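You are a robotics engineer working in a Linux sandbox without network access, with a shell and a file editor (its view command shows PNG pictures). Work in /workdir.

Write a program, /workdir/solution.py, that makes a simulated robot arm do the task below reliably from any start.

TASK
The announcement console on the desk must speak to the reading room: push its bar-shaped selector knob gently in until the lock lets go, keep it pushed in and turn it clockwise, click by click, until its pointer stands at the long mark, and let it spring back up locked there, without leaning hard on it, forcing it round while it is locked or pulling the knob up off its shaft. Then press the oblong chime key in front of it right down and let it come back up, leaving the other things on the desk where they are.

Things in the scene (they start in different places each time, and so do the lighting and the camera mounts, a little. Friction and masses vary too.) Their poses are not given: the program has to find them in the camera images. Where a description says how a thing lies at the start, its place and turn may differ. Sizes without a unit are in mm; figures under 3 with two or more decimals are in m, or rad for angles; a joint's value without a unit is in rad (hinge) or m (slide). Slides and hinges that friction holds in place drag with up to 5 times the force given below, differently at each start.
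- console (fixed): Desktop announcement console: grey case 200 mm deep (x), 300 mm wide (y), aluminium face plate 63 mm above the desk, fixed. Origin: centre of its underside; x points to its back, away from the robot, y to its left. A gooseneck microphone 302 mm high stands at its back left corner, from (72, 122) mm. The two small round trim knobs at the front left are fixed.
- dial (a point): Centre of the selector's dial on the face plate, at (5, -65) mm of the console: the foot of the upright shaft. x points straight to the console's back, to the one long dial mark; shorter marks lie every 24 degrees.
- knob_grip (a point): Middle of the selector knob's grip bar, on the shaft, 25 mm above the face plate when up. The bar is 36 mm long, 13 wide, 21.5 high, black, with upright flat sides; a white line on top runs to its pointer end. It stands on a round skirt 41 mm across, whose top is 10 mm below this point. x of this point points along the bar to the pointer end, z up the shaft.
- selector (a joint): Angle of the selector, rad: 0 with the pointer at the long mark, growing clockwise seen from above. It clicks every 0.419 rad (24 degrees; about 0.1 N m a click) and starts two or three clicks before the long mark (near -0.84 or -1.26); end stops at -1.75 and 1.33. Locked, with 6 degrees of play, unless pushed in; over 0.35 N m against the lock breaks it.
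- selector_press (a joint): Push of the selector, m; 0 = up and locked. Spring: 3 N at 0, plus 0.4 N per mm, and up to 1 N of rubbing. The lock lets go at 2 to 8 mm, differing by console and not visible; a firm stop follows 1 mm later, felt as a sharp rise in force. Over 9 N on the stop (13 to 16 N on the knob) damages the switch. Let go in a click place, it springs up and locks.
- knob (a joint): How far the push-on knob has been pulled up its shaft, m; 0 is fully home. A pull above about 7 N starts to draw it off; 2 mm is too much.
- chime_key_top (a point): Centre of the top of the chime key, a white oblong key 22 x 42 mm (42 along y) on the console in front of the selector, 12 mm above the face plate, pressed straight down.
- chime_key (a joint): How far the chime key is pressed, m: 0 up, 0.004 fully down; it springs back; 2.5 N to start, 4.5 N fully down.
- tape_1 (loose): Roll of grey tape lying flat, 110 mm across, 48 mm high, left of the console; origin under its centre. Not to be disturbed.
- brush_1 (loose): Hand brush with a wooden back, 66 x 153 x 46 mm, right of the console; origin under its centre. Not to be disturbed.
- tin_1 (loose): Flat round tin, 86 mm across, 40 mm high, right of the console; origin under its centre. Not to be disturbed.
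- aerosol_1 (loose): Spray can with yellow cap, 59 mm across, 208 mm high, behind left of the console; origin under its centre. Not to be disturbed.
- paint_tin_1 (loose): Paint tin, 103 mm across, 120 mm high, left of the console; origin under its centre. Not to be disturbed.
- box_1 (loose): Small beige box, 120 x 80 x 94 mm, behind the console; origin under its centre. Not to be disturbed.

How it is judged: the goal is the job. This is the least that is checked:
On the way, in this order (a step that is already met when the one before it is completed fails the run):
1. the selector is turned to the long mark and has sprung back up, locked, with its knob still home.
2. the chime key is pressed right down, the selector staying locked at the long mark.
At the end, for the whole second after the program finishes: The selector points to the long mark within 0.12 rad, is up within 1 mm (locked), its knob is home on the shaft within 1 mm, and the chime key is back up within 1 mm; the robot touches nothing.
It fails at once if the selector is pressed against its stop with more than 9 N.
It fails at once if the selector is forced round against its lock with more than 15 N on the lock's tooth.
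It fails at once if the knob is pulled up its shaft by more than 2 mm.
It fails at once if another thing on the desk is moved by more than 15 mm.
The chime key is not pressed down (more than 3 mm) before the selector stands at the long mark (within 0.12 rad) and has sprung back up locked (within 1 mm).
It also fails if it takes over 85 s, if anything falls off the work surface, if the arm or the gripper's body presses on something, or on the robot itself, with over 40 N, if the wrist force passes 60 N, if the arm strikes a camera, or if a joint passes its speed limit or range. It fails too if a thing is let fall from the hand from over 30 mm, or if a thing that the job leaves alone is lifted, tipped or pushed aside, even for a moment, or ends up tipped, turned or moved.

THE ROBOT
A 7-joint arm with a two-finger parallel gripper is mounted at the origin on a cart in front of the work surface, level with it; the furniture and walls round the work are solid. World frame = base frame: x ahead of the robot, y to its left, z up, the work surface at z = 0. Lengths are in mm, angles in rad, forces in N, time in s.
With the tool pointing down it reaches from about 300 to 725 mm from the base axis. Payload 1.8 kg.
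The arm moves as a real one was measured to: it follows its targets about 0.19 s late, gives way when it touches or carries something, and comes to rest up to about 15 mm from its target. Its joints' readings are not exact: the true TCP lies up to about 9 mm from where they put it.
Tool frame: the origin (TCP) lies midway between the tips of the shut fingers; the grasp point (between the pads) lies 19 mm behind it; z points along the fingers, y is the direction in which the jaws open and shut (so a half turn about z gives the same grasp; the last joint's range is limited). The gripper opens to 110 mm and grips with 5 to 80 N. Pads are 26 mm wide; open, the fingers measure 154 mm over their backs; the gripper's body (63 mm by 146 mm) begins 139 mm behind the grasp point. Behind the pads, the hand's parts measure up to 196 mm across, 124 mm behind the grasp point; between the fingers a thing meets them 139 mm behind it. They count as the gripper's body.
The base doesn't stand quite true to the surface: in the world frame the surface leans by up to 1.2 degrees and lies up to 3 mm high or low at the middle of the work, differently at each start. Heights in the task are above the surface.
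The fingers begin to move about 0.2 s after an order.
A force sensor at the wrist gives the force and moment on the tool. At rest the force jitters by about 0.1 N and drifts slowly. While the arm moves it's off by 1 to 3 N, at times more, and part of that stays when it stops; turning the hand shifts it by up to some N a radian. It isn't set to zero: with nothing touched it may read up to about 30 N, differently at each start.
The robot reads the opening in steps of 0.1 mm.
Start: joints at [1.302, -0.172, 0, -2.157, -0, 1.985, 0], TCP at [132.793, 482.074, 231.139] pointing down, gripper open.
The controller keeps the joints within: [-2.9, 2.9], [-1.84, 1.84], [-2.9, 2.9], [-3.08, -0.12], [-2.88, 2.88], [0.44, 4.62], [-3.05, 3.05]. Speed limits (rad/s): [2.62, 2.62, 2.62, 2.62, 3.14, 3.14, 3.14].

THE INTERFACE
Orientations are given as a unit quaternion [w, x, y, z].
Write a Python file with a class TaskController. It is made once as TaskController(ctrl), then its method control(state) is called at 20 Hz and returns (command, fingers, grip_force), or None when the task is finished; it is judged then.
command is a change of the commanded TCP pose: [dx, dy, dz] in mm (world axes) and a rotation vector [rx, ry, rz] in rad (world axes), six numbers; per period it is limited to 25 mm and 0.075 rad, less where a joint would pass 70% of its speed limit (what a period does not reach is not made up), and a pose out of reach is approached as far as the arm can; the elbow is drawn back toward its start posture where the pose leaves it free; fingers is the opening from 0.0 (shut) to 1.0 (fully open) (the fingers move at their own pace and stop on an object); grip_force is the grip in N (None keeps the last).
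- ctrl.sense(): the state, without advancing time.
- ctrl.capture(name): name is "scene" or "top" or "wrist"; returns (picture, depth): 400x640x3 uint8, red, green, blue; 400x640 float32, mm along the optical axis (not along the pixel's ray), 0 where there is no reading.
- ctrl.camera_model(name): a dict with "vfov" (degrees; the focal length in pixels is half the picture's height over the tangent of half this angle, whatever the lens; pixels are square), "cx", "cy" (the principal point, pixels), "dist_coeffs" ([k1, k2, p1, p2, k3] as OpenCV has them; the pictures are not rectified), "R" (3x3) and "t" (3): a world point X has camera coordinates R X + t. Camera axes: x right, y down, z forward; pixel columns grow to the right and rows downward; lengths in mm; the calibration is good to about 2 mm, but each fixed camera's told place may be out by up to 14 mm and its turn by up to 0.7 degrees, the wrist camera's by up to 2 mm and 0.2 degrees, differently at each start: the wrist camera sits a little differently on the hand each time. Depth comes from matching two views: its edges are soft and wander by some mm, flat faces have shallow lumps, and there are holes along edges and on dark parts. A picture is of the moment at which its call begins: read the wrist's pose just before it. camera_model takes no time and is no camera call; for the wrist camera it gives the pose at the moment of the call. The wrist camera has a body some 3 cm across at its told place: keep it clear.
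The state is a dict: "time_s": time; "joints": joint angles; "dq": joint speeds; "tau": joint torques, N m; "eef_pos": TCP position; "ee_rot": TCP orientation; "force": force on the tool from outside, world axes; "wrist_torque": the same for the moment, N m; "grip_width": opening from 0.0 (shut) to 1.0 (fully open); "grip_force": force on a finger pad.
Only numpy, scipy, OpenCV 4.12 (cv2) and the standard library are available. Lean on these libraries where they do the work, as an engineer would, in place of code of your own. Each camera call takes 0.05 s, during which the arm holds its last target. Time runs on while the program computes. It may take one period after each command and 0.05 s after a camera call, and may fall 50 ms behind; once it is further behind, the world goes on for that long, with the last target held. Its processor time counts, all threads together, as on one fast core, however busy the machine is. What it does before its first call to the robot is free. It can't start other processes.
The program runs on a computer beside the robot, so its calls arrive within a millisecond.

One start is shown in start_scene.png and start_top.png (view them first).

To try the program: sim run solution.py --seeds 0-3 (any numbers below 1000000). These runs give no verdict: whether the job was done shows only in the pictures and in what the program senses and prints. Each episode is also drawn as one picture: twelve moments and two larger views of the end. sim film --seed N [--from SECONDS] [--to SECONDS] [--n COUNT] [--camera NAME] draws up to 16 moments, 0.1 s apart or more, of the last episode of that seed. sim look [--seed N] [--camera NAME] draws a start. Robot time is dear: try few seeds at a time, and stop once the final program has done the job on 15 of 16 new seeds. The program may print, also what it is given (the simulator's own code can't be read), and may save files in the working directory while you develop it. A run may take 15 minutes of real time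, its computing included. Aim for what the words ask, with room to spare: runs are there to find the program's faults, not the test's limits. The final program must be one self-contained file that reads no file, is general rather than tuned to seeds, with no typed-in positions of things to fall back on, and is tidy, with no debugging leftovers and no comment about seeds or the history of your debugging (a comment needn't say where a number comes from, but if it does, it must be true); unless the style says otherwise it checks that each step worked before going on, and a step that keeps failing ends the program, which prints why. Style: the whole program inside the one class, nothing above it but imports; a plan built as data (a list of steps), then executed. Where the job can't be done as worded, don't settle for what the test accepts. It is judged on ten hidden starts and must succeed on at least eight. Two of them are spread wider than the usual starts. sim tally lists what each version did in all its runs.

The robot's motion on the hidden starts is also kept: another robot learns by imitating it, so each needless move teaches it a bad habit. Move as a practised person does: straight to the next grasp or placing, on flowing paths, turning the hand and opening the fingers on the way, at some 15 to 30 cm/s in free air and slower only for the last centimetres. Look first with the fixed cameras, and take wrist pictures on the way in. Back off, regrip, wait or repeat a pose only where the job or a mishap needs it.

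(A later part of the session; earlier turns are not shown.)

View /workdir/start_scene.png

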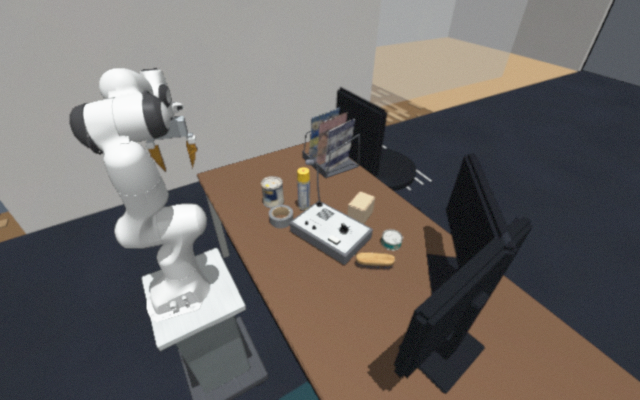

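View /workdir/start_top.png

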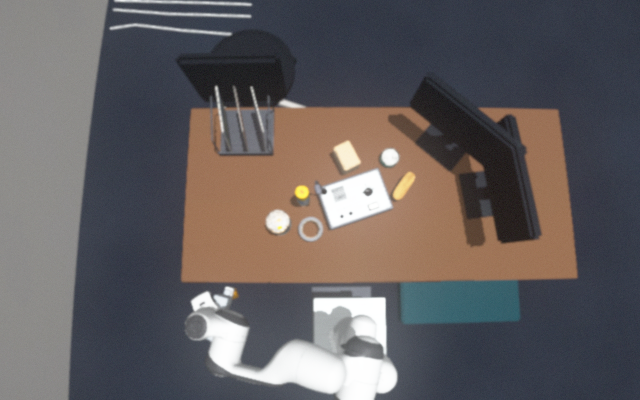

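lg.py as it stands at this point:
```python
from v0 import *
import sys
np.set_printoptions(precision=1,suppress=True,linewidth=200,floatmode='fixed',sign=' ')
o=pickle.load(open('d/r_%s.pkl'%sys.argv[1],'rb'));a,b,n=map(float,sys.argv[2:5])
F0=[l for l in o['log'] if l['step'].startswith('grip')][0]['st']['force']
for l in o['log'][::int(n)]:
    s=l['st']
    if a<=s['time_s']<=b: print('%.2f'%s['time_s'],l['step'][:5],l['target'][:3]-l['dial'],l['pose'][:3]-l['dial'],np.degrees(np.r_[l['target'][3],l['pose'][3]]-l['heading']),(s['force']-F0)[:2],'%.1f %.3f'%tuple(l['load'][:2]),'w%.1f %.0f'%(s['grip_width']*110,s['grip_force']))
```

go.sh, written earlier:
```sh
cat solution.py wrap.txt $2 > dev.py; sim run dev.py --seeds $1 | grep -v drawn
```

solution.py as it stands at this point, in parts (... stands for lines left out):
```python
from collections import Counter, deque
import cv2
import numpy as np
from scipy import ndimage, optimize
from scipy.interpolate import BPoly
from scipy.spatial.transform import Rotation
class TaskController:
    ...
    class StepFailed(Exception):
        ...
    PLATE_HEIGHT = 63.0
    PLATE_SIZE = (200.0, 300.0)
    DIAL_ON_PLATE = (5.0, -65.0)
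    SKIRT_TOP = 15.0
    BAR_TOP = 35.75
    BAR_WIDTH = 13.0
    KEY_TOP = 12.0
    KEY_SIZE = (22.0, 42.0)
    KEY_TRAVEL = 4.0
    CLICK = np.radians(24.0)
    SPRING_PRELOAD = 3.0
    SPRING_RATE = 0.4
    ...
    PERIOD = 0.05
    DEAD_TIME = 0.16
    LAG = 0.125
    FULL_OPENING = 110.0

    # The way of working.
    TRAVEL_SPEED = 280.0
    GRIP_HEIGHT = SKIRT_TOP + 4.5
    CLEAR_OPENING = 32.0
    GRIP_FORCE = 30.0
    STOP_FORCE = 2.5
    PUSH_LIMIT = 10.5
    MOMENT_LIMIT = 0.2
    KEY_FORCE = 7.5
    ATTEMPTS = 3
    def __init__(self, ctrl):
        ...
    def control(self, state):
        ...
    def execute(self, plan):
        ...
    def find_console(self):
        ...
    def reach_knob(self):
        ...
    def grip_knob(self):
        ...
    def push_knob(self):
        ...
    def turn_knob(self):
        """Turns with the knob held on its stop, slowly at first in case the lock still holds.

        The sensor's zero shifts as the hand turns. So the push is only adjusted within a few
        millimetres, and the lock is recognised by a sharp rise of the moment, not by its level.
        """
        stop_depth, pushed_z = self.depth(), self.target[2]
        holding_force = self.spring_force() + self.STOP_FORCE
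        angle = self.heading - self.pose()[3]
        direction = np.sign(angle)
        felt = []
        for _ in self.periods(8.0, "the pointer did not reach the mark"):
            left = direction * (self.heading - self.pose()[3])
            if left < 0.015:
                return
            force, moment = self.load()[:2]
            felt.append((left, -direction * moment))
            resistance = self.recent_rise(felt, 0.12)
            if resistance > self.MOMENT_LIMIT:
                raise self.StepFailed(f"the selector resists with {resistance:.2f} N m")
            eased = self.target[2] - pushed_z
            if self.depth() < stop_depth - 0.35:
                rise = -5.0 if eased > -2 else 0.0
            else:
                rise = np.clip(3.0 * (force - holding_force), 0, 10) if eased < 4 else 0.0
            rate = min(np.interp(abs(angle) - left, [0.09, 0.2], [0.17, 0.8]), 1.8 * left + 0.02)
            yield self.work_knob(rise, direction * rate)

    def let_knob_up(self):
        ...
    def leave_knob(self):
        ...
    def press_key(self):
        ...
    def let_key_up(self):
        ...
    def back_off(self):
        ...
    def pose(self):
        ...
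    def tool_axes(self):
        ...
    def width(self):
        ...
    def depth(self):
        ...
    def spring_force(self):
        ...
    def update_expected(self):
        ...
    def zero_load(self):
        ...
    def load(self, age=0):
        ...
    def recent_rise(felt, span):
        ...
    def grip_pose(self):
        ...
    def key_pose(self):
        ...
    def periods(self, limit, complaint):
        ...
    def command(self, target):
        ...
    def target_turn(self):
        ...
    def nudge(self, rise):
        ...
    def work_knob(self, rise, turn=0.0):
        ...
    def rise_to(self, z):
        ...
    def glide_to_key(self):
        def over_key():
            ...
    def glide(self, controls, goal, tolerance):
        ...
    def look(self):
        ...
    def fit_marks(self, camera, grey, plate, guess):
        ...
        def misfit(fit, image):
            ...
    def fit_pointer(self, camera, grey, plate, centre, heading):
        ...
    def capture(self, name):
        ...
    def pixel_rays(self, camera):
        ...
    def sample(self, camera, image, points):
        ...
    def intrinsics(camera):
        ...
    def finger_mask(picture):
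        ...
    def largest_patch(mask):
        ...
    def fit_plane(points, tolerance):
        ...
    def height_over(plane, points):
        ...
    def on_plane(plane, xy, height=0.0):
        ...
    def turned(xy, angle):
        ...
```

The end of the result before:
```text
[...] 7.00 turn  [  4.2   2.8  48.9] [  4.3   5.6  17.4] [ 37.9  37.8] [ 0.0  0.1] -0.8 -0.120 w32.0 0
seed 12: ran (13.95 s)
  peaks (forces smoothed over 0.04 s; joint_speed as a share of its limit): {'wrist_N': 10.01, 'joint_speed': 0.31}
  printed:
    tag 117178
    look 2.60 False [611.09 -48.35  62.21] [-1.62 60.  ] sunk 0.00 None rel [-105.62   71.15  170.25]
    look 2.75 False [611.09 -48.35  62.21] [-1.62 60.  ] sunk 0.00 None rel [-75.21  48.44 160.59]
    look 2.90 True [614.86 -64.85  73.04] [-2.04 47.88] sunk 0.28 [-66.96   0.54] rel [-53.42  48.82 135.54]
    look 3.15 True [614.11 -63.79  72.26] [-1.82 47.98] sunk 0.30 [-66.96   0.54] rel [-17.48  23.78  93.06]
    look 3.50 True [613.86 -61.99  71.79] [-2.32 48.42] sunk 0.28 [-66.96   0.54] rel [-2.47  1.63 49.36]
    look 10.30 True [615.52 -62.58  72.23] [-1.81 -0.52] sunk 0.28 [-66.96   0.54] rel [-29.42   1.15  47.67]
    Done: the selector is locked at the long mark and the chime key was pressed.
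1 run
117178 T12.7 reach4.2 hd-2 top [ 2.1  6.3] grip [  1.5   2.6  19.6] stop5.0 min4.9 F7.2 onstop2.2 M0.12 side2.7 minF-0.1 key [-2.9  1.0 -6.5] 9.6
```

```bash
cd /workdir; sed -i 's/\[0.09, 0.2\], \[0.17, 0.8\]/[0.18, 0.27], [0.19, 0.8]/; s/CLEAR_OPENING = 32.0/CLEAR_OPENING = 36.0/' solution.py; sh go.sh 10 fault.txt | grep -v look; python3 lg.py 131996 5.5 6.8 1
```

```bash
cd /workdir; cat solution.py
```

```text
seed 10: ran (20.0 s)
  peaks (forces smoothed over 0.04 s; joint_speed as a share of its limit): {'wrist_N': 10.66, 'joint_speed': 0.32}
  printed:
    tag 131996
    Could not turn to the long mark: the selector resists with 0.21 N m.
    Done: the selector is locked at the long mark and the chime key was pressed.
1 run
5.50 turn  [  6.5   0.4  18.6] [  4.0   3.0  17.7] [ 40.6  43.9] [-1.2  0.1] 2.4 0.003 w10.9 30
5.55 turn  [  6.5   0.4  18.6] [  4.0   2.9  17.7] [ 40.1  43.3] [-1.7 -0.0] 2.4 -0.020 w10.9 30
5.60 turn  [  6.5   0.4  18.6] [  4.1   2.9  17.7] [ 39.5  42.8] [-1.4  0.1] 2.7 -0.017 w10.9 30
5.65 turn  [  6.5   0.4  18.6] [  4.1   2.9  17.8] [ 39.0  42.3] [-1.6  0.0] 2.6 -0.035 w10.9 30
5.70 turn  [  6.5   0.4  18.6] [  4.1   2.9  17.8] [ 38.4  41.7] [-1.5  0.0] 2.4 -0.028 w10.9 30
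5.75 turn  [  6.6   0.3  18.6] [  4.2   2.9  17.8] [ 37.9  41.2] [-1.4 -0.1] 2.4 -0.049 w10.9 30
5.80 turn  [  6.6   0.3  18.6] [  4.2   2.9  17.8] [ 37.3  40.6] [-1.6 -0.1] 2.4 -0.028 w10.9 30
5.85 turn  [  6.6   0.3  18.6] [  4.2   2.9  17.8] [ 36.8  40.1] [-1.2 -0.1] 2.2 0.008 w10.9 30
5.90 turn  [  6.6   0.3  18.6] [  4.2   2.8  17.8] [ 36.3  39.6] [-1.3  0.4] 2.3 0.053 w10.9 30
5.95 turn  [  6.6   0.3  18.6] [  4.2   2.8  17.8] [ 35.7  39.1] [-1.1  0.1] 2.4 0.090 w10.9 30
6.00 turn  [  6.6   0.3  18.6] [  4.2   2.8  17.8] [ 35.2  38.7] [-1.2  0.2] 2.3 0.119 w10.9 30
6.05 turn  [  4.2   2.8  17.8] [  4.2   2.8  17.8] [ 38.2  38.2] [-1.1  0.1] 2.3 0.161 w10.9 30
6.10 turn  [  4.2   2.8  17.8] [  4.3   2.8  17.8] [ 38.2  37.7] [-1.6 -0.3] 2.3 0.176 w11.0 30
6.15 turn  [  4.2   2.8  17.8] [  4.2   2.8  17.7] [ 38.2  37.4] [-1.2 -0.5] 2.5 0.170 w11.0 30
6.20 turn  [  4.2   2.8  17.8] [  4.2   2.9  17.8] [ 38.2  37.6] [-0.9 -1.1] 2.1 0.151 w11.0 30
6.25 turn  [  4.2   2.8  17.8] [  4.2   2.9  17.8] [ 38.2  37.8] [-0.2 -0.8] 2.0 0.125 w11.0 30
6.30 turn  [  4.2   2.8  17.8] [  4.2   2.9  17.8] [ 38.2  38.0] [-0.6 -0.9] 1.9 0.124 w11.0 30
6.35 turn  [  4.2   2.8  17.8] [  4.2   2.9  17.8] [ 38.2  38.1] [-0.4 -0.8] 2.1 0.120 w10.9 30
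6.40 turn  [  4.2   2.8  17.8] [  4.2   2.9  17.8] [ 38.2  38.2] [-0.4 -0.6] 2.2 0.103 w10.9 30
6.45 turn  [  4.2   2.8  17.8] [  4.2   2.9  17.8] [ 38.2  38.2] [-0.2 -0.7] 2.2 0.110 w10.9 30
6.50 turn  [  4.2   2.8  17.8] [  4.2   2.9  17.8] [ 38.2  38.3] [-0.3 -0.8] 2.4 0.106 w10.9 30
6.55 turn  [  4.2   2.8  17.8] [  4.2   2.9  17.8] [ 38.2  38.3] [-0.6 -0.8] 2.2 0.097 w10.9 30
6.60 turn  [  4.2   2.8  17.8] [  4.3   3.1  17.8] [ 38.2  38.3] [ 0.2 -0.2] 0.2 -0.118 w20.0 0
6.65 turn  [  4.2   2.8  17.8] [  4.3   3.7  17.6] [ 38.2  38.4] [-0.2 -0.1] -0.2 -0.115 w30.3 0
6.70 turn  [  4.2   2.8  17.8] [  4.3   4.3  17.5] [ 38.2  38.4] [ 0.2 -0.1] 0.1 -0.109 w34.1 0
6.75 turn  [  4.2   2.8  17.8] [  4.3   4.9  17.4] [ 38.2  38.4] [ 0.4  0.2] 0.1 -0.110 w35.3 0
6.80 turn  [  4.2   2.8  17.8] [  4.3   5.3  17.3] [ 38.2  38.5] [ 0.3 -0.1] -0.1 -0.110 w35.7 0
```

```text
from collections import Counter, deque

import cv2
import numpy as np
from scipy import ndimage, optimize
from scipy.interpolate import BPoly
from scipy.spatial.transform import Rotation


class TaskController:
    """Sets the console's push-and-turn selector to the long mark, then presses the chime key.

    The tool always points down, so a pose is [x, y, z, yaw]; units are mm, rad, N, N m and s.
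    Each step of the plan is a generator that yields one command per control period.
    """

    class StepFailed(Exception):
        """A step found that it had not worked."""

    # The console; heights other than PLATE_HEIGHT are above the face plate.
    PLATE_HEIGHT = 63.0
    PLATE_SIZE = (200.0, 300.0)
    DIAL_ON_PLATE = (5.0, -65.0)
    SKIRT_TOP = 15.0
    BAR_TOP = 35.75
    BAR_WIDTH = 13.0
    KEY_TOP = 12.0
    KEY_SIZE = (22.0, 42.0)
    KEY_TRAVEL = 4.0
    CLICK = np.radians(24.0)
    SPRING_PRELOAD = 3.0
    SPRING_RATE = 0.4

    # The robot; it follows its target after a dead time and a first-order lag.
    PERIOD = 0.05
    DEAD_TIME = 0.16
    LAG = 0.125
    FULL_OPENING = 110.0

    # The way of working.
    TRAVEL_SPEED = 280.0
    GRIP_HEIGHT = SKIRT_TOP + 4.5
    CLEAR_OPENING = 36.0
    GRIP_FORCE = 30.0
    STOP_FORCE = 2.5
    PUSH_LIMIT = 10.5
    MOMENT_LIMIT = 0.2
    KEY_FORCE = 7.5
    ATTEMPTS = 3

    def __init__(self, ctrl):
        self.ctrl = ctrl
        self.rays = {name: self.pixel_rays(ctrl.camera_model(name)) for name in ("top", "wrist")}
        self.state = ctrl.sense()
        self.dt = self.PERIOD
        self.readings = deque(maxlen=4)
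        self.tare = np.zeros(4)

        self.target = self.pose()
        self.sent = deque([(self.state["time_s"], self.target)], maxlen=8)
        self.expected = self.pose()      # where an arm without friction or load would be by now
        self.lean = np.zeros(3)
        self.opening = self.FULL_OPENING

        self.dial = None                 # centre of the dial on the face plate
        self.heading = None              # yaw of the long mark
        self.plate_lean = np.zeros(3)    # rotation vector from level to the face plate
        self.pointer = 2.5 * self.CLICK  # anticlockwise from the long mark; mid-range until seen
        self.sunk = 0.0                  # how far the knob was last seen below its locked height
        self.key_offset = None           # key's centre in the dial's frame
        self.locked_z = None             # TCP height at which the gripped knob is fully up
        self.slack = None                # horizontal offset of the target from the gripping hand

        # Each step: its name, its action, and the step to resume from if it fails.
        plan = [
            ("find the console", self.find_console, "find the console"),
            ("reach the knob", self.reach_knob, "reach the knob"),
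            ("grip the knob", self.grip_knob, "reach the knob"),
            ("push the knob in", self.push_knob, "reach the knob"),
            ("turn to the long mark", self.turn_knob, "reach the knob"),
            ("let the knob spring up", self.let_knob_up, "reach the knob"),
            ("leave the selector set", self.leave_knob, "reach the knob"),
            ("press the chime key", self.press_key, "press the chime key"),
            ("let the key up", self.let_key_up, "let the key up"),
        ]
        self.commands = self.execute(plan)

    def control(self, state):
        self.dt = np.clip(state["time_s"] - self.state["time_s"], self.PERIOD, 2 * self.PERIOD)
        self.state = state
        up = -self.tool_axes()[:, 2]
        self.readings.append(np.r_[state["force"] @ up, state["wrist_torque"] @ up, state["force"][:2]])
        self.update_expected()
        return next(self.commands, None)

    def execute(self, plan):
        names = [name for name, _, _ in plan]
        failures = Counter()
        index = 0
        while index < len(plan):
            name, action, resume_from = plan[index]
            try:
                yield from action()
                index += 1
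            except self.StepFailed as reason:
                failures[name] += 1
                print(f"Could not {name}: {reason}.")
                yield from self.back_off()
                if failures[name] == self.ATTEMPTS:
                    print(f"Giving up after {self.ATTEMPTS} attempts to {name}.")
                    return
                index = names.index(resume_from)
        print("Done: the selector is locked at the long mark and the chime key was pressed.")

    # ---------------------------------------------------------------- steps

    def find_console(self):
        """Rough place of the dial, from the face plate's outline in the top camera's depth."""
        _, _, points, valid = self.capture("top")
        valid &= (points[..., 0] > 280) & (np.hypot(points[..., 0], points[..., 1]) < 950)
        desk = self.fit_plane(points[valid & (np.abs(points[..., 2]) < 35)], 8.0)
        level = valid & (np.abs(self.height_over(desk, points) - self.PLATE_HEIGHT) < 12)
        faces = ndimage.binary_opening(ndimage.binary_fill_holes(level), iterations=2)
        centre, size, angle = cv2.minAreaRect(points[self.largest_patch(faces) & level][:, :2].astype(np.float32))
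        if not np.allclose(sorted(size), self.PLATE_SIZE, atol=35):
            raise self.StepFailed("no face of the console's size is in view")
        short_side = angle if size[0] < size[1] else angle + 90
        self.heading = np.radians((short_side + 90) % 180 - 90)
        xy = centre + self.turned(self.DIAL_ON_PLATE, self.heading)
        self.dial = self.on_plane(desk, xy, self.PLATE_HEIGHT)
        yield self.command(self.target)

    def reach_knob(self):
        """One sweep, in front of the microphone and down round the bar, steered by wrist pictures."""
        start, goal = self.pose(), self.grip_pose()
        controls = [start, goal + [0, 0, 160, 0], goal + [0, 0, 120, 0], goal]
        if np.linalg.norm(start[:2] - goal[:2]) > 200:
            controls.insert(1, goal + np.r_[self.turned((-190, 70), self.heading), 180, 0])
        look_at, seen = 200, False
        for command in self.glide(controls, self.grip_pose, (3.2, 3.2, 3.0, 0.03)):
            yield command
            distance = np.linalg.norm((self.grip_pose() - self.pose())[:3])
            if distance < look_at:
                seen |= self.look()
                if seen and self.key_offset is not None:
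                    self.opening = self.CLEAR_OPENING
                    look_at = max(mark for mark in (0, 32, 80) if mark <= distance)
                elif distance > 70:
                    look_at = distance - 25
                else:
                    raise self.StepFailed("the wrist camera did not find the selector and the key")
            if distance > 25:
                self.zero_load()
            elif self.load()[0] > 6:
                raise self.StepFailed("the fingers met something on the way down")

    def grip_knob(self):
        self.opening = 0.0
        for _ in self.periods(2.0, "the fingers did not close on the bar"):
            if self.width() > self.BAR_WIDTH + 8:
                self.zero_load()
                self.slack = (self.target - self.pose())[:2]
            elif self.state["grip_force"] > 0.8 * self.GRIP_FORCE and abs(self.width() - self.BAR_WIDTH) < 4:
                self.locked_z = self.pose()[2] + (self.sunk if self.sunk > 1.0 else 0.0)
                return
            yield self.command(self.target)

    def push_knob(self):
        """Pushes until the force rises sharply, and beyond what the knob's spring accounts for."""
        felt = []
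        for _ in self.periods(7.0, "no stop was felt"):
            yield self.work_knob(rise=-np.interp(self.depth(), [0.3, 1.2], [14.0, 6.5]))
            depth, force = self.depth(), self.load()[0]
            felt.append((depth, force))
            on_stop = min(self.recent_rise(felt, 0.4), force - self.spring_force())
            if depth > 2 and (on_stop > 1.5 or force > self.PUSH_LIMIT):
                return
            if force > self.PUSH_LIMIT or depth > 13:
                raise self.StepFailed(f"the hand went {depth:.1f} mm down under {force:.1f} N")

    def turn_knob(self):
        """Turns with the knob held on its stop, slowly at first in case the lock still holds.

        The sensor's zero shifts as the hand turns. So the push is only adjusted within a few
        millimetres, and the lock is recognised by a sharp rise of the moment, not by its level.
        """
        stop_depth, pushed_z = self.depth(), self.target[2]
        holding_force = self.spring_force() + self.STOP_FORCE
        angle = self.heading - self.pose()[3]
        direction = np.sign(angle)
        felt = []
        for _ in self.periods(8.0, "the pointer did not reach the mark"):
            left = direction * (self.heading - self.pose()[3])
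            if left < 0.015:
                return
            force, moment = self.load()[:2]
            felt.append((left, -direction * moment))
            resistance = self.recent_rise(felt, 0.12)
            if resistance > self.MOMENT_LIMIT:
                raise self.StepFailed(f"the selector resists with {resistance:.2f} N m")
            eased = self.target[2] - pushed_z
            if self.depth() < stop_depth - 0.35:
                rise = -5.0 if eased > -2 else 0.0
            else:
                rise = np.clip(3.0 * (force - holding_force), 0, 10) if eased < 4 else 0.0
            rate = min(np.interp(abs(angle) - left, [0.18, 0.27], [0.19, 0.8]), 1.8 * left + 0.02)
            yield self.work_knob(rise, direction * rate)

    def let_knob_up(self):
        """Eases off so that the spring lifts the knob; the lagging hand coasts the last of the way."""
        for _ in self.periods(4.0, "the load did not ease"):
            force = self.load()[0]
            if self.depth() < 2.0:
                return
            if force < -2.0:
                raise self.StepFailed(f"the knob stays {self.depth():.1f} mm down")
            yield self.work_knob(np.clip(5.0 * force, 10, 30), 3.0 * (self.heading - self.pose()[3]))

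    def leave_knob(self):
        """Lets go and arcs over to the key, checking the selector in a wrist picture on the way."""
        self.opening = self.CLEAR_OPENING
        for _ in self.periods(2.0, "the fingers did not open"):
            yield self.command(self.target)
            if self.width() > self.BAR_WIDTH:
                break
        checked = False
        for command in self.glide_to_key():
            yield command
            if not checked and np.linalg.norm(self.pose()[:2] - self.dial[:2]) > 25 and self.look():
                if abs(self.pointer) > 0.09 or abs(self.sunk) > 1.0:
                    raise self.StepFailed(f"it is {self.pointer:.2f} rad off the mark and {self.sunk:.1f} mm down")
                checked = True
                self.opening = 0.0
        if not checked:
            raise self.StepFailed("the wrist camera did not find the selector")

    def press_key(self):
        """Presses with shut fingers until the key has given way and stands on its stop."""
        if self.pose()[2] > self.key_pose()[2] + 20:
            self.opening = 0.0
            yield from self.glide_to_key()
        self.zero_load()
        touch_z = self.pose()[2]
        for _ in self.periods(4.0, "no stop was felt"):
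            yield self.nudge(rise=-25.0)
            if self.load()[0] < 1.2:
                touch_z = self.pose()[2]
            if min(self.load()[0], self.load(age=1)[0]) > self.KEY_FORCE:
                break
        felt_travel = touch_z - self.pose()[2]
        seen_travel = self.key_pose()[2] - self.pose()[2]
        if min(abs(felt_travel - self.KEY_TRAVEL), abs(seen_travel - self.KEY_TRAVEL)) > 1.8:
            raise self.StepFailed(f"it gave way by {felt_travel:.1f} mm")

    def let_key_up(self):
        yield from self.rise_to(self.key_pose()[2] + 15)

    def back_off(self):
        """After a failure: unloads the hand, lets go and rises to where the wrist camera has a view."""
        if self.dial is None:
            return
        rest = self.pose()
        for period in range(16):
            if period == 6:
                self.opening = max(self.opening, self.CLEAR_OPENING)
            yield self.command(rest)
        yield from self.rise_to(self.dial[2] + 50)
        self.opening = self.FULL_OPENING
        yield from self.rise_to(self.dial[2] + 150)

    # --------------------------------------------------------------- motion

    def pose(self):
        x_axis = self.tool_axes()[:, 0]
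        return np.r_[self.state["eef_pos"], np.arctan2(x_axis[1], x_axis[0])]

    def tool_axes(self):
        return Rotation.from_quat(np.roll(self.state["ee_rot"], -1)).as_matrix()

    def width(self):
        return self.state["grip_width"] * self.FULL_OPENING

    def depth(self):
        """How far the gripped knob is pushed in."""
        return self.locked_z - self.pose()[2]

    def spring_force(self):
        return self.SPRING_PRELOAD + self.SPRING_RATE * self.depth()

    def update_expected(self):
        times, targets = zip(*self.sent)
        then = self.state["time_s"] - self.DEAD_TIME - self.dt / 2
        delayed = np.array([np.interp(then, times, values) for values in np.transpose(targets)])
        self.expected += (delayed - self.expected) * (1 - np.exp(-self.dt / self.LAG))

    def zero_load(self):
        self.tare = np.mean(self.readings, axis=0)

    def load(self, age=0):
        """[upward force, anticlockwise moment, x force, y force] on the tool, `age` periods ago."""
        return self.readings[-1 - age] - self.tare

    @staticmethod
    def recent_rise(felt, span):
        """How much a load has risen over the last span of travel, from (position, load) samples."""
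        position, load = felt[-1]
        return load - min(earlier for place, earlier in felt if abs(place - position) <= span)

    def grip_pose(self):
        return np.r_[self.dial + [0, 0, self.GRIP_HEIGHT - self.sunk], self.heading + self.pointer]

    def key_pose(self):
        """The pose with the fingertips on the middle of the key's top."""
        offset = np.r_[self.turned(self.key_offset, self.heading), self.KEY_TOP]
        return np.r_[self.dial + Rotation.from_rotvec(self.plate_lean).apply(offset), self.heading]

    def periods(self, limit, complaint):
        """Yields the time since it began, and fails the step once that passes the limit."""
        start = self.state["time_s"]
        while self.state["time_s"] - start < limit:
            yield self.state["time_s"] - start
        raise self.StepFailed(complaint)

    def command(self, target):
        """The command that moves the arm's target toward a pose, squaring the tool to the face plate."""
        change = target - self.target
        change /= max(1.0, np.linalg.norm(change[:3]) / 20.0, abs(change[3]) / 0.07)
        before = self.target_turn()
        self.target = self.target + change
        self.sent.append((self.ctrl.sense()["time_s"], self.target))
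        self.lean += np.clip(self.plate_lean - self.lean, -0.003, 0.003)
        turn = (self.target_turn() * before.inv()).as_rotvec()
        return np.r_[change[:3], turn], self.opening / self.FULL_OPENING, self.GRIP_FORCE

    def target_turn(self):
        return Rotation.from_rotvec(self.lean) * Rotation.from_euler("z", self.target[3])

    def nudge(self, rise):
        """The command that moves the target on at an upward speed."""
        return self.command(self.target + [0, 0, rise * self.PERIOD, 0])

    def work_knob(self, rise, turn=0.0):
        """Like nudge, with an anticlockwise rate too; sideways the hand gives way to the shaft."""
        side = self.load()[2:]
        excess = side - np.clip(side, -1.5, 1.5)
        self.slack = np.clip(self.slack + 3.0 * excess * self.PERIOD, -9, 9)
        xy = self.pose()[:2] + self.slack
        return self.command(np.r_[xy, self.target[2:] + np.array([rise, turn]) * self.PERIOD])

    def rise_to(self, z):
        """Straight up, until the hand has passed a height."""
        for period in range(60):
            if self.pose()[2] > z:
                return
            yield self.nudge(rise=np.clip(5.0 * (z + 20 - self.target[2]), 0, min(60 + 40 * period, 200)))

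    def glide_to_key(self):
        def over_key():
            return self.key_pose() + [0, 0, 2, 0]

        start, goal = self.pose(), over_key()
        clear = np.r_[start[:2], self.dial[2] + 60, start[3]]
        return self.glide([start, clear, goal + [0, 0, 45, 0], goal + [0, 0, 25, 0], goal], over_key, (6, 7, 9, 0.1))

    def glide(self, controls, goal, tolerance):
        """Follows a Bezier curve whose end tracks goal(), slowing at the end and making up the arm's offset."""
        curve = BPoly(np.array(controls)[:, None], [0, 1])
        knots = np.linspace(0, 1, 200)
        arc = np.r_[0, np.cumsum(np.linalg.norm(np.diff(curve(knots)[:, :3], axis=0), axis=1))]
        offset = self.target - self.pose()
        shift = np.zeros(4)
        speed, left = 40.0, arc[-1]
        for _ in self.periods(8.0, "the hand did not arrive"):
            if left == 0 and np.all(np.abs(goal() - self.pose()) < tolerance):
                return
            speed = min(speed + 500 * self.dt, self.TRAVEL_SPEED, 25 + 1.8 * left)
            left = max(left - speed * self.dt, 0.0)
            shift += (goal() - controls[-1] - shift) * self.dt / 0.25
            offset += (self.expected - self.pose() - offset) * self.dt / 0.3
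            offset = np.clip(offset, [-16, -16, -16, -0.03], [16, 16, 16, 0.03])
            yield self.command(curve(np.interp(arc[-1] - left, arc, knots)) + shift + offset)

    # --------------------------------------------------------------- vision

    def look(self):
        """Measures dial, knob and key in a wrist picture; returns whether the selector was seen."""
        camera, picture, points, valid = self.capture("wrist")
        local = self.turned(points[..., :2] - self.dial[:2], -self.heading)
        valid &= (np.abs(local[..., 0]) < 120) & (np.abs(local[..., 1] - 20) < 90)
        valid &= (np.abs(points[..., 2] - self.dial[2] - 15) < 45) & ~self.finger_mask(picture)
        if np.count_nonzero(valid) < 3000:
            return False
        plate = self.fit_plane(points[valid], 2.5)
        height = self.height_over(plate, points)
        raised = valid & (height > self.KEY_TOP + 1) & (height < self.BAR_TOP + 4)
        knob = self.largest_patch(raised & (np.hypot(local[..., 0], local[..., 1]) < 65))
        if np.count_nonzero(knob) < 200:
            return False

        grey = picture.max(axis=2).astype(np.float32)
        centre, heading, contrast = self.fit_marks(camera, grey, plate, points[knob][:, :2].mean(axis=0))
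        pointer, shine = self.fit_pointer(camera, grey, plate, centre, heading)
        on_bar = np.all(np.abs(self.turned(points[knob][:, :2] - centre, -heading - pointer)) < (14, 3.5), axis=1)
        if contrast < 0.15 or shine < 1.5 or abs(heading - self.heading) > 0.15 or np.count_nonzero(on_bar) < 20:
            return False
        self.dial, self.heading, self.pointer = self.on_plane(plate, centre), heading, pointer
        self.plate_lean = np.array([plate[1], -plate[0], 0])
        self.sunk = self.BAR_TOP - np.median(height[knob][on_bar])

        if self.key_offset is None:
            local = self.turned(points[..., :2] - centre, -heading)
            key = self.largest_patch(valid & (np.abs(height - self.KEY_TOP) < 3) & (local[..., 0] < -30))
            if np.count_nonzero(key) > 200:
                low, high = np.percentile(local[key], [1, 99], axis=0)
                if np.allclose(high - low, self.KEY_SIZE, atol=5):
                    self.key_offset = (low + high) / 2
        return True

    def fit_marks(self, camera, grey, plate, guess):
        """Centre and heading of the ring of dial marks near a guess, and the marks' contrast."""
        reach, pitch = 60.0, 0.5
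        span = np.arange(-reach, reach, pitch)
        grid = np.stack(np.meshgrid(span, span, indexing="ij"), axis=-1) + guess
        flat = self.sample(camera, grey, self.on_plane(plate, grid))
        ground = cv2.morphologyEx(flat, cv2.MORPH_CLOSE, cv2.getStructuringElement(cv2.MORPH_ELLIPSE, (11, 11)))
        ink = 1 - (flat + 1) / (ground + 1)
        marks = np.array([self.turned((radius, 0), click * self.CLICK) for click in range(-3, 5)
                          for radius in np.arange(26.5, 32 if click else 43)])

        def misfit(fit, image):
            cells = (self.turned(marks, fit[2]) + fit[:2] + reach) / pitch
            return -ndimage.map_coordinates(image, cells.T, order=1).mean()

        fit = np.array([0, 0, self.heading])
        for blur in (2.5, 0.6):
            simplex = fit + blur * np.vstack([np.zeros(3), np.diag([1, 1, 0.03])])
            fit = optimize.minimize(misfit, fit, (cv2.GaussianBlur(ink, None, blur / pitch),), "Nelder-Mead",
                                    options={"initial_simplex": simplex, "xatol": 0.02}).x
        return guess + fit[:2], fit[2], -misfit(fit, ink)

    def fit_pointer(self, camera, grey, plate, centre, heading):
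        """Angle of the white line anticlockwise from the long mark, and its brightness over the knob's."""
        angles = np.radians(np.arange(-90, 120))
        along = np.c_[np.cos(heading + angles), np.sin(heading + angles)][:, None, None]
        across = along[..., ::-1] * (-1, 1)
        lines = centre - plate[:2] * self.BAR_TOP + along * np.arange(1.0, 17.0, 2.0)[:, None] + across * np.linspace(-2, 2, 11)[:, None, None]
        tops = self.on_plane(plate, lines, self.BAR_TOP)
        light = self.sample(camera, grey, tops.reshape(len(angles), -1, 3)).reshape(tops.shape[:3]).mean(axis=2)
        best = light.max(axis=1)
        return np.average(angles, weights=np.maximum(best - 0.9 * best.max(), 0) + 1e-9), best.max() / (np.median(light) + 1)

    def capture(self, name):
        """Camera model, picture, world point of each pixel and mask of the pixels with depth."""
        camera = self.ctrl.camera_model(name)
        picture, depth = self.ctrl.capture(name)
        to_world = np.c_[camera["R"].T, -camera["R"].T @ camera["t"]]
        return camera, picture, cv2.transform(self.rays[name] * depth[..., None], to_world), depth > 0

    def pixel_rays(self, camera):
        pixels = np.indices((640, 400), dtype=np.float32).T.reshape(-1, 1, 2)
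        rays = cv2.undistortPoints(pixels, self.intrinsics(camera), np.asarray(camera["dist_coeffs"]))
        return cv2.convertPointsToHomogeneous(rays).reshape(400, 640, 3)

    def sample(self, camera, image, points):
        """The image's values at a two-dimensional array of world points."""
        pixels, _ = cv2.projectPoints(points.reshape(-1, 3), cv2.Rodrigues(camera["R"])[0], camera["t"],
                                      self.intrinsics(camera), np.asarray(camera["dist_coeffs"]))
        return cv2.remap(image, pixels.reshape(*points.shape[:2], 2).astype(np.float32), None, cv2.INTER_LINEAR)

    @staticmethod
    def intrinsics(camera):
        focal = 200 / np.tan(np.radians(camera["vfov"]) / 2)
        return np.array([[focal, 0, camera["cx"]], [0, focal, camera["cy"]], [0, 0, 1]])

    @staticmethod
    def finger_mask(picture):
        """The orange fingers, told from the colourless console by their saturation."""
        coloured = cv2.inRange(cv2.cvtColor(picture, cv2.COLOR_RGB2HSV), (5, 90, 30), (35, 255, 255))
        return cv2.dilate(coloured, np.ones((5, 5), np.uint8)) > 0

    @staticmethod
    def largest_patch(mask):
        labels, count = ndimage.label(mask)
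        return labels == np.argmax(np.bincount(labels[mask])) if count else mask

    # ------------------------------------------------------------- geometry

    @staticmethod
    def fit_plane(points, tolerance):
        """Coefficients of z = a x + b y + c for the nearly level plane that most points lie on."""
        points = points[::5].astype(float)
        terms = np.c_[points[:, :2], np.ones(len(points))]
        inliers = np.abs(points[:, 2] - np.median(points[:, 2])) < 2 * tolerance
        for _ in range(3):
            plane = np.linalg.lstsq(terms[inliers], points[inliers, 2], rcond=None)[0]
            inliers = np.abs(terms @ plane - points[:, 2]) < tolerance
        return plane

    @staticmethod
    def height_over(plane, points):
        return points[..., 2] - plane[0] * points[..., 0] - plane[1] * points[..., 1] - plane[2]

    @staticmethod
    def on_plane(plane, xy, height=0.0):
        return np.concatenate([xy, xy @ plane[:2, None] + plane[2] + height], axis=-1)

    @staticmethod
    def turned(xy, angle):
        cos, sin = np.cos(angle), np.sin(angle)
        return np.asarray(xy) @ np.array([[cos, sin], [-sin, cos]])
```

```bash
cd /workdir; cat ed.py - > e2.py <<'E'
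between("    def periods","    def command",'''    def periods(self, limit, complaint):
        """Yields the time since it began, once per period, and fails the step when that passes the limit."""
        start = self.state["time_s"]
        while (elapsed := self.state["time_s"] - start) < limit:
            yield elapsed
        raise self.StepFailed(complaint)

''')
rep("for period in range(60):",'for elapsed in self.periods(4.0, "the hand did not rise"):')
rep("min(60 + 40 * period, 200)","min(60 + 800 * elapsed, 200)")
between("    def execute","    # ---------------------------------------------------------------- steps",'''    def execute(self, plan):
        names = [name for name, _, _ in plan]
        failures = Counter()
        index = 0
        while index < len(plan):
            name, action, resume_from = plan[index]
            if (yield from self.attempt(name, action)):
                index += 1
                continue
            failures[name] += 1
            if not (yield from self.attempt("back off", self.back_off)) or failures[name] == self.ATTEMPTS:
                print(f"Giving up after {failures[name]} attempts to {name}.")
                return
            index = names.index(resume_from)
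        print("Done.")

    def attempt(self, name, action):
        """Runs a step and returns whether it worked."""
        try:
            yield from action()
        except self.StepFailed as reason:
            print(f"Could not {name}: {reason}.")
            return False
        return True

''')
rep('''            raise self.StepFailed("the wrist camera did not find the selector")
''','''            raise self.StepFailed("the wrist camera did not find the selector")
        print(f"Selector set: {self.pointer:+.3f} rad from the long mark, {self.sunk:.1f} mm from fully up.")
''')
rep('''it gave way by {felt_travel:.1f} mm")
''','''it gave way by {felt_travel:.1f} mm")
        print(f"Chime key pressed: {felt_travel:.1f} mm down, to {self.load()[0]:.1f} N.")
''')
rep('''        lines = centre - plate[:2] * self.BAR_TOP + along * np.arange(1.0, 17.0, 2.0)[:, None] + across * np.linspace(-2, 2, 11)[:, None, None]
''','''        hub = centre - plate[:2] * self.BAR_TOP
        lines = hub + along * np.arange(1.0, 17.0, 2.0)[:, None] + across * np.linspace(-2, 2, 11)[:, None, None]
''')
open('solution.py','w').write(s)
E
python3 e2.py; sim run solution.py --seeds 100-107
```

```text
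seed 100: ran (14.25 s, 0.05 s of it while the program computed)
  peaks (forces smoothed over 0.04 s; joint_speed as a share of its limit): {'wrist_N': 9.5, 'joint_speed': 0.33}
  printed:
    Selector set: +0.003 rad from the long mark, 0.3 mm from fully up.
    Chime key pressed: 4.8 mm down, to 9.7 N.
    Done.
seed 101: ran (14.4 s, 0.05 s of it while the program computed)
  peaks (forces smoothed over 0.04 s; joint_speed as a share of its limit): {'wrist_N': 10.37, 'joint_speed': 0.33}
  printed:
    Selector set: -0.011 rad from the long mark, 0.3 mm from fully up.
    Chime key pressed: 5.5 mm down, to 9.3 N.
    Done.
seed 102: ran (13.45 s, 0.05 s of it while the program computed)
  peaks (forces smoothed over 0.04 s; joint_speed as a share of its limit): {'wrist_N': 11.0, 'joint_speed': 0.25}
  printed:
    Selector set: +0.003 rad from the long mark, 0.2 mm from fully up.
    Chime key pressed: 5.5 mm down, to 10.3 N.
    Done.
seed 103: ran (13.2 s, 0.05 s of it while the program computed)
  peaks (forces smoothed over 0.04 s; joint_speed as a share of its limit): {'wrist_N': 9.94, 'joint_speed': 0.3}
  printed:
    Selector set: +0.001 rad from the long mark, 0.4 mm from fully up.
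    Chime key pressed: 5.6 mm down, to 9.1 N.
    Done.
seed 104: ran (14.55 s)
  peaks (forces smoothed over 0.04 s; joint_speed as a share of its limit): {'wrist_N': 10.61, 'joint_speed': 0.33}
  printed:
    Selector set: -0.000 rad from the long mark, 0.4 mm from fully up.
    Chime key pressed: 4.8 mm down, to 9.9 N.
    Done.
seed 105: ran (13.5 s)
  peaks (forces smoothed over 0.04 s; joint_speed as a share of its limit): {'wrist_N': 10.19, 'joint_speed': 0.28}
  printed:
    Selector set: -0.001 rad from the long mark, 0.4 mm from fully up.
    Chime key pressed: 4.8 mm down, to 10.0 N.
    Done.
seed 106: ran (15.85 s, 0.05 s of it while the program computed)
  peaks (forces smoothed over 0.04 s; joint_speed as a share of its limit): {'wrist_N': 9.73, 'joint_speed': 0.3}
  printed:
    Selector set: -0.011 rad from the long mark, 0.2 mm from fully up.
    Chime key pressed: 4.9 mm down, to 9.1 N.
    Done.
seed 107: ran (14.85 s, 0.05 s of it while the program computed)
  peaks (forces smoothed over 0.04 s; joint_speed as a share of its limit): {'wrist_N': 10.05, 'joint_speed': 0.32}
  printed:
    Selector set: -0.003 rad from the long mark, 0.2 mm from fully up.
    Chime key pressed: 5.6 mm down, to 9.7 N.
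    Done.
seed 100 drawn, picture: /workdir/pics/film_38_100.png
seed 101 drawn, picture: /workdir/pics/film_38_101.png
seed 102 drawn, picture: /workdir/pics/film_38_102.png
seed 103 drawn, picture: /workdir/pics/film_38_103.png
seed 104 drawn, picture: /workdir/pics/film_38_104.png
seed 105 drawn, picture: /workdir/pics/film_38_105.png
seed 106 drawn, picture: /workdir/pics/film_38_106.png
seed 107 drawn, picture: /workdir/pics/film_38_107.png
8 run
```

```bash
cd /workdir; sim run solution.py --seeds 108-115
```

View /workdir/pics/film_38_102.png

```text
seed 108: ran (15.65 s, 0.05 s of it while the program computed)
  peaks (forces smoothed over 0.04 s; joint_speed as a share of its limit): {'wrist_N': 10.76, 'joint_speed': 0.31}
  printed:
    Selector set: -0.003 rad from the long mark, 0.2 mm from fully up.
    Chime key pressed: 5.8 mm down, to 9.9 N.
    Done.
seed 109: ran (15.46 s, 0.06 s of it while the program computed)
  peaks (forces smoothed over 0.04 s; joint_speed as a share of its limit): {'wrist_N': 10.19, 'joint_speed': 0.37}
  printed:
    Selector set: +0.004 rad from the long mark, 0.2 mm from fully up.
    Chime key pressed: 5.5 mm down, to 9.6 N.
    Done.
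seed 110: ran (15.6 s)
  peaks (forces smoothed over 0.04 s; joint_speed as a share of its limit): {'wrist_N': 10.62, 'joint_speed': 0.38}
  printed:
    Selector set: -0.000 rad from the long mark, 0.3 mm from fully up.
    Chime key pressed: 5.3 mm down, to 10.0 N.
    Done.
seed 111: ran (13.15 s, 0.05 s of it while the program computed)
  peaks (forces smoothed over 0.04 s; joint_speed as a share of its limit): {'wrist_N': 10.51, 'joint_speed': 0.32}
  printed:
    Selector set: +0.001 rad from the long mark, 0.3 mm from fully up.
    Chime key pressed: 5.2 mm down, to 9.4 N.
    Done.
seed 112: ran (14.6 s)
  peaks (forces smoothed over 0.04 s; joint_speed as a share of its limit): {'wrist_N': 10.05, 'joint_speed': 0.36}
  printed:
    Selector set: +0.003 rad from the long mark, 0.4 mm from fully up.
    Chime key pressed: 5.3 mm down, to 9.4 N.
    Done.
seed 113: ran (15.25 s)
  peaks (forces smoothed over 0.04 s; joint_speed as a share of its limit): {'wrist_N': 9.15, 'joint_speed': 0.35}
  printed:
    Selector set: +0.001 rad from the long mark, 0.4 mm from fully up.
    Chime key pressed: 4.9 mm down, to 8.4 N.
    Done.
seed 114: ran (14.85 s)
  peaks (forces smoothed over 0.04 s; joint_speed as a share of its limit): {'wrist_N': 10.07, 'joint_speed': 0.4}
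  printed:
    Selector set: +0.001 rad from the long mark, 0.5 mm from fully up.
    Chime key pressed: 5.4 mm down, to 9.5 N.
    Done.
seed 115: ran (14.7 s, 0.05 s of it while the program computed)
  peaks (forces smoothed over 0.04 s; joint_speed as a share of its limit): {'wrist_N': 10.55, 'joint_speed': 0.34}
  printed:
    Selector set: +0.008 rad from the long mark, 0.4 mm from fully up.
    Chime key pressed: 5.5 mm down, to 9.5 N.
    Done.
seed 108 drawn, picture: /workdir/pics/film_46_108.png
seed 109 drawn, picture: /workdir/pics/film_46_109.png
seed 110 drawn, picture: /workdir/pics/film_46_110.png
seed 111 drawn, picture: /workdir/pics/film_46_111.png
seed 112 drawn, picture: /workdir/pics/film_46_112.png
seed 113 drawn, picture: /workdir/pics/film_46_113.png
seed 114 drawn, picture: /workdir/pics/film_46_114.png
seed 115 drawn, picture: /workdir/pics/film_46_115.png
8 run
```

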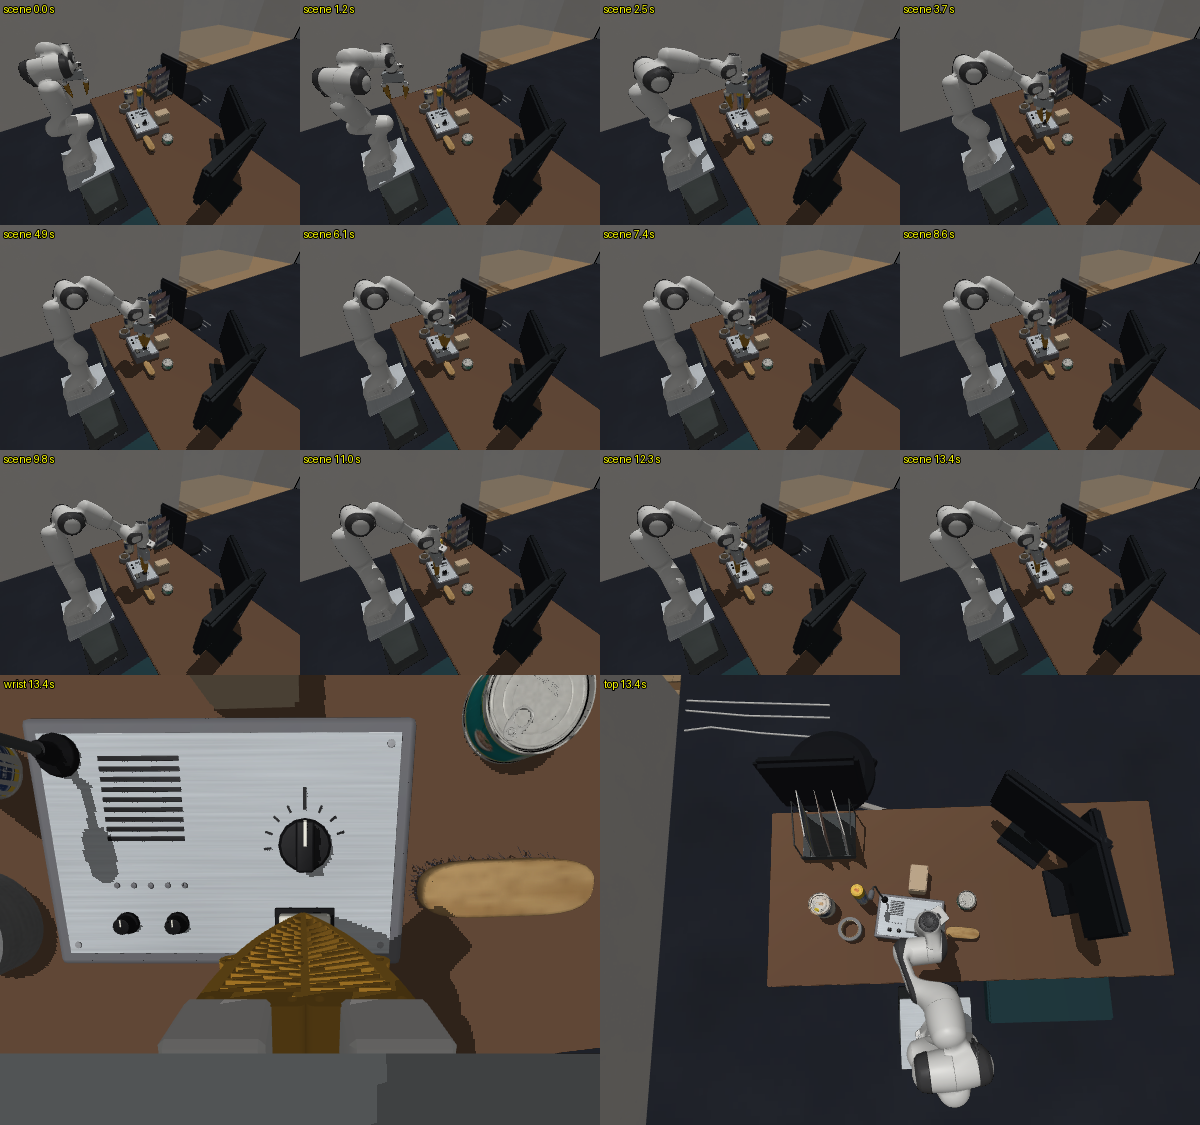

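```bash
cd /workdir; python3 - <<'E'
import cv2,glob,numpy as np
t=[]
for s in range(100,116):
    im=cv2.imread(glob.glob(f'pics/film_*_{s}.png')[0])
    t.append(np.hstack([im[760:1000,200:410],im[800:1040,770:1040]]))
cv2.imwrite('a.png',np.vstack([np.hstack(t[i:i+4]) for i in range(0,16,4)]))
E
sim tally | tail -20
```

View /workdir/a.png

```text
version 1, probe0.py: 4 runs, on seeds 0-3; peak wrist force 0 N, highest fall 0 mm, largest shift of a thing to be left alone 0 mm
version 2, probe1.py: 3 runs, on seeds 0-2; peak wrist force 1 N, highest fall 0 mm, largest shift of a thing to be left alone 0 mm
version 3, dev.py: 1 runs, on seeds 0; peak wrist force 0 N, highest fall 0 mm, largest shift of a thing to be left alone 0 mm
version 4, dev.py: 1 runs, on seeds 0; peak wrist force 11 N, highest fall 0 mm, largest shift of a thing to be left alone 0 mm
version 5, dev.py: 2 runs, on seeds 1-2; peak wrist force 16 N, highest fall 0 mm, largest shift of a thing to be left alone 0 mm
version 6, dev.py: 2 runs, on seeds 1-2; peak wrist force 12 N, highest fall 0 mm, largest shift of a thing to be left alone 0 mm
version 7, dev.py: 6 runs, on seeds 2-7; peak wrist force 11 N, highest fall 0 mm, largest shift of a thing to be left alone 0 mm
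version 8, dev.py: 8 runs, on seeds 5-12; peak wrist force 10 N, highest fall 0 mm, largest shift of a thing to be left alone 0 mm
version 9, dev.py: 1 runs, on seeds 10; peak wrist force 11 N, highest fall 0 mm, largest shift of a thing to be left alone 0 mm
version 10, dev.py: 1 runs, on seeds 12; peak wrist force 10 N, highest fall 0 mm, largest shift of a thing to be left alone 0 mm
version 11, dev.py: 1 runs, on seeds 10; peak wrist force 11 N, highest fall 0 mm, largest shift of a thing to be left alone 0 mm
version 12, solution.py as it stands: 16 runs, on seeds 100-115; peak wrist force 11 N, highest fall 0 mm, largest shift of a thing to be left alone 0 mm
```

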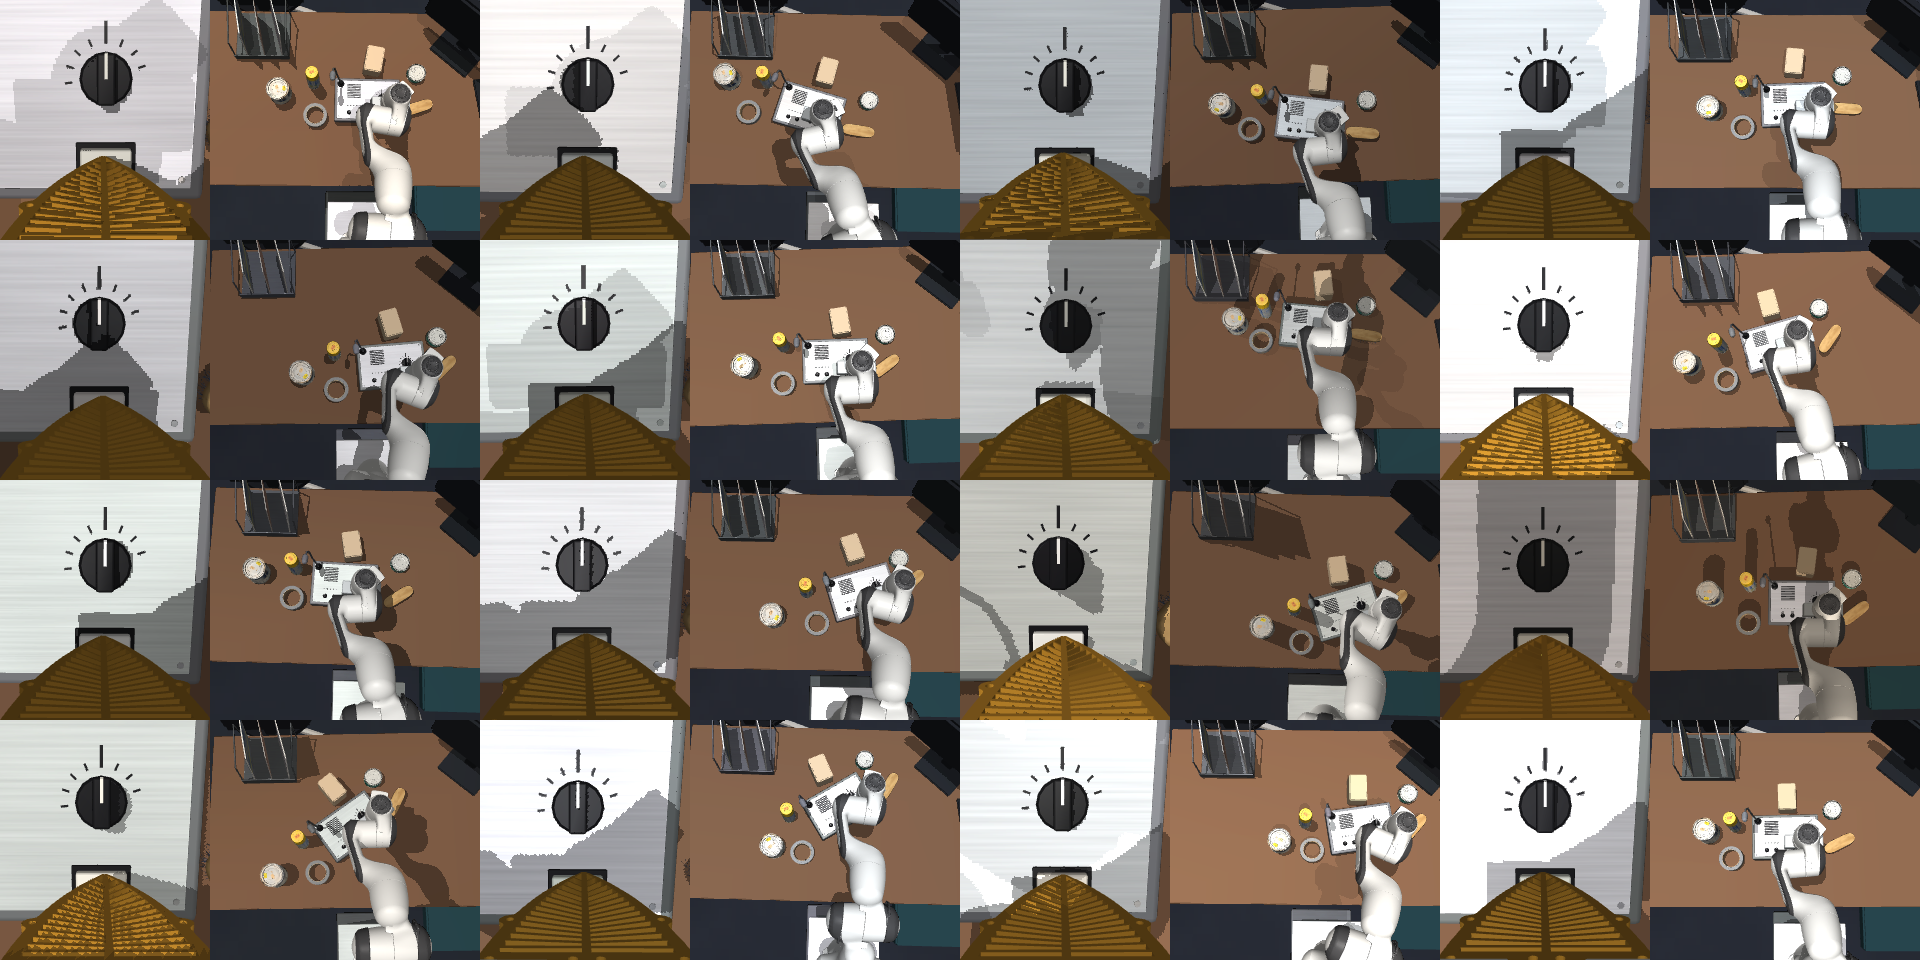

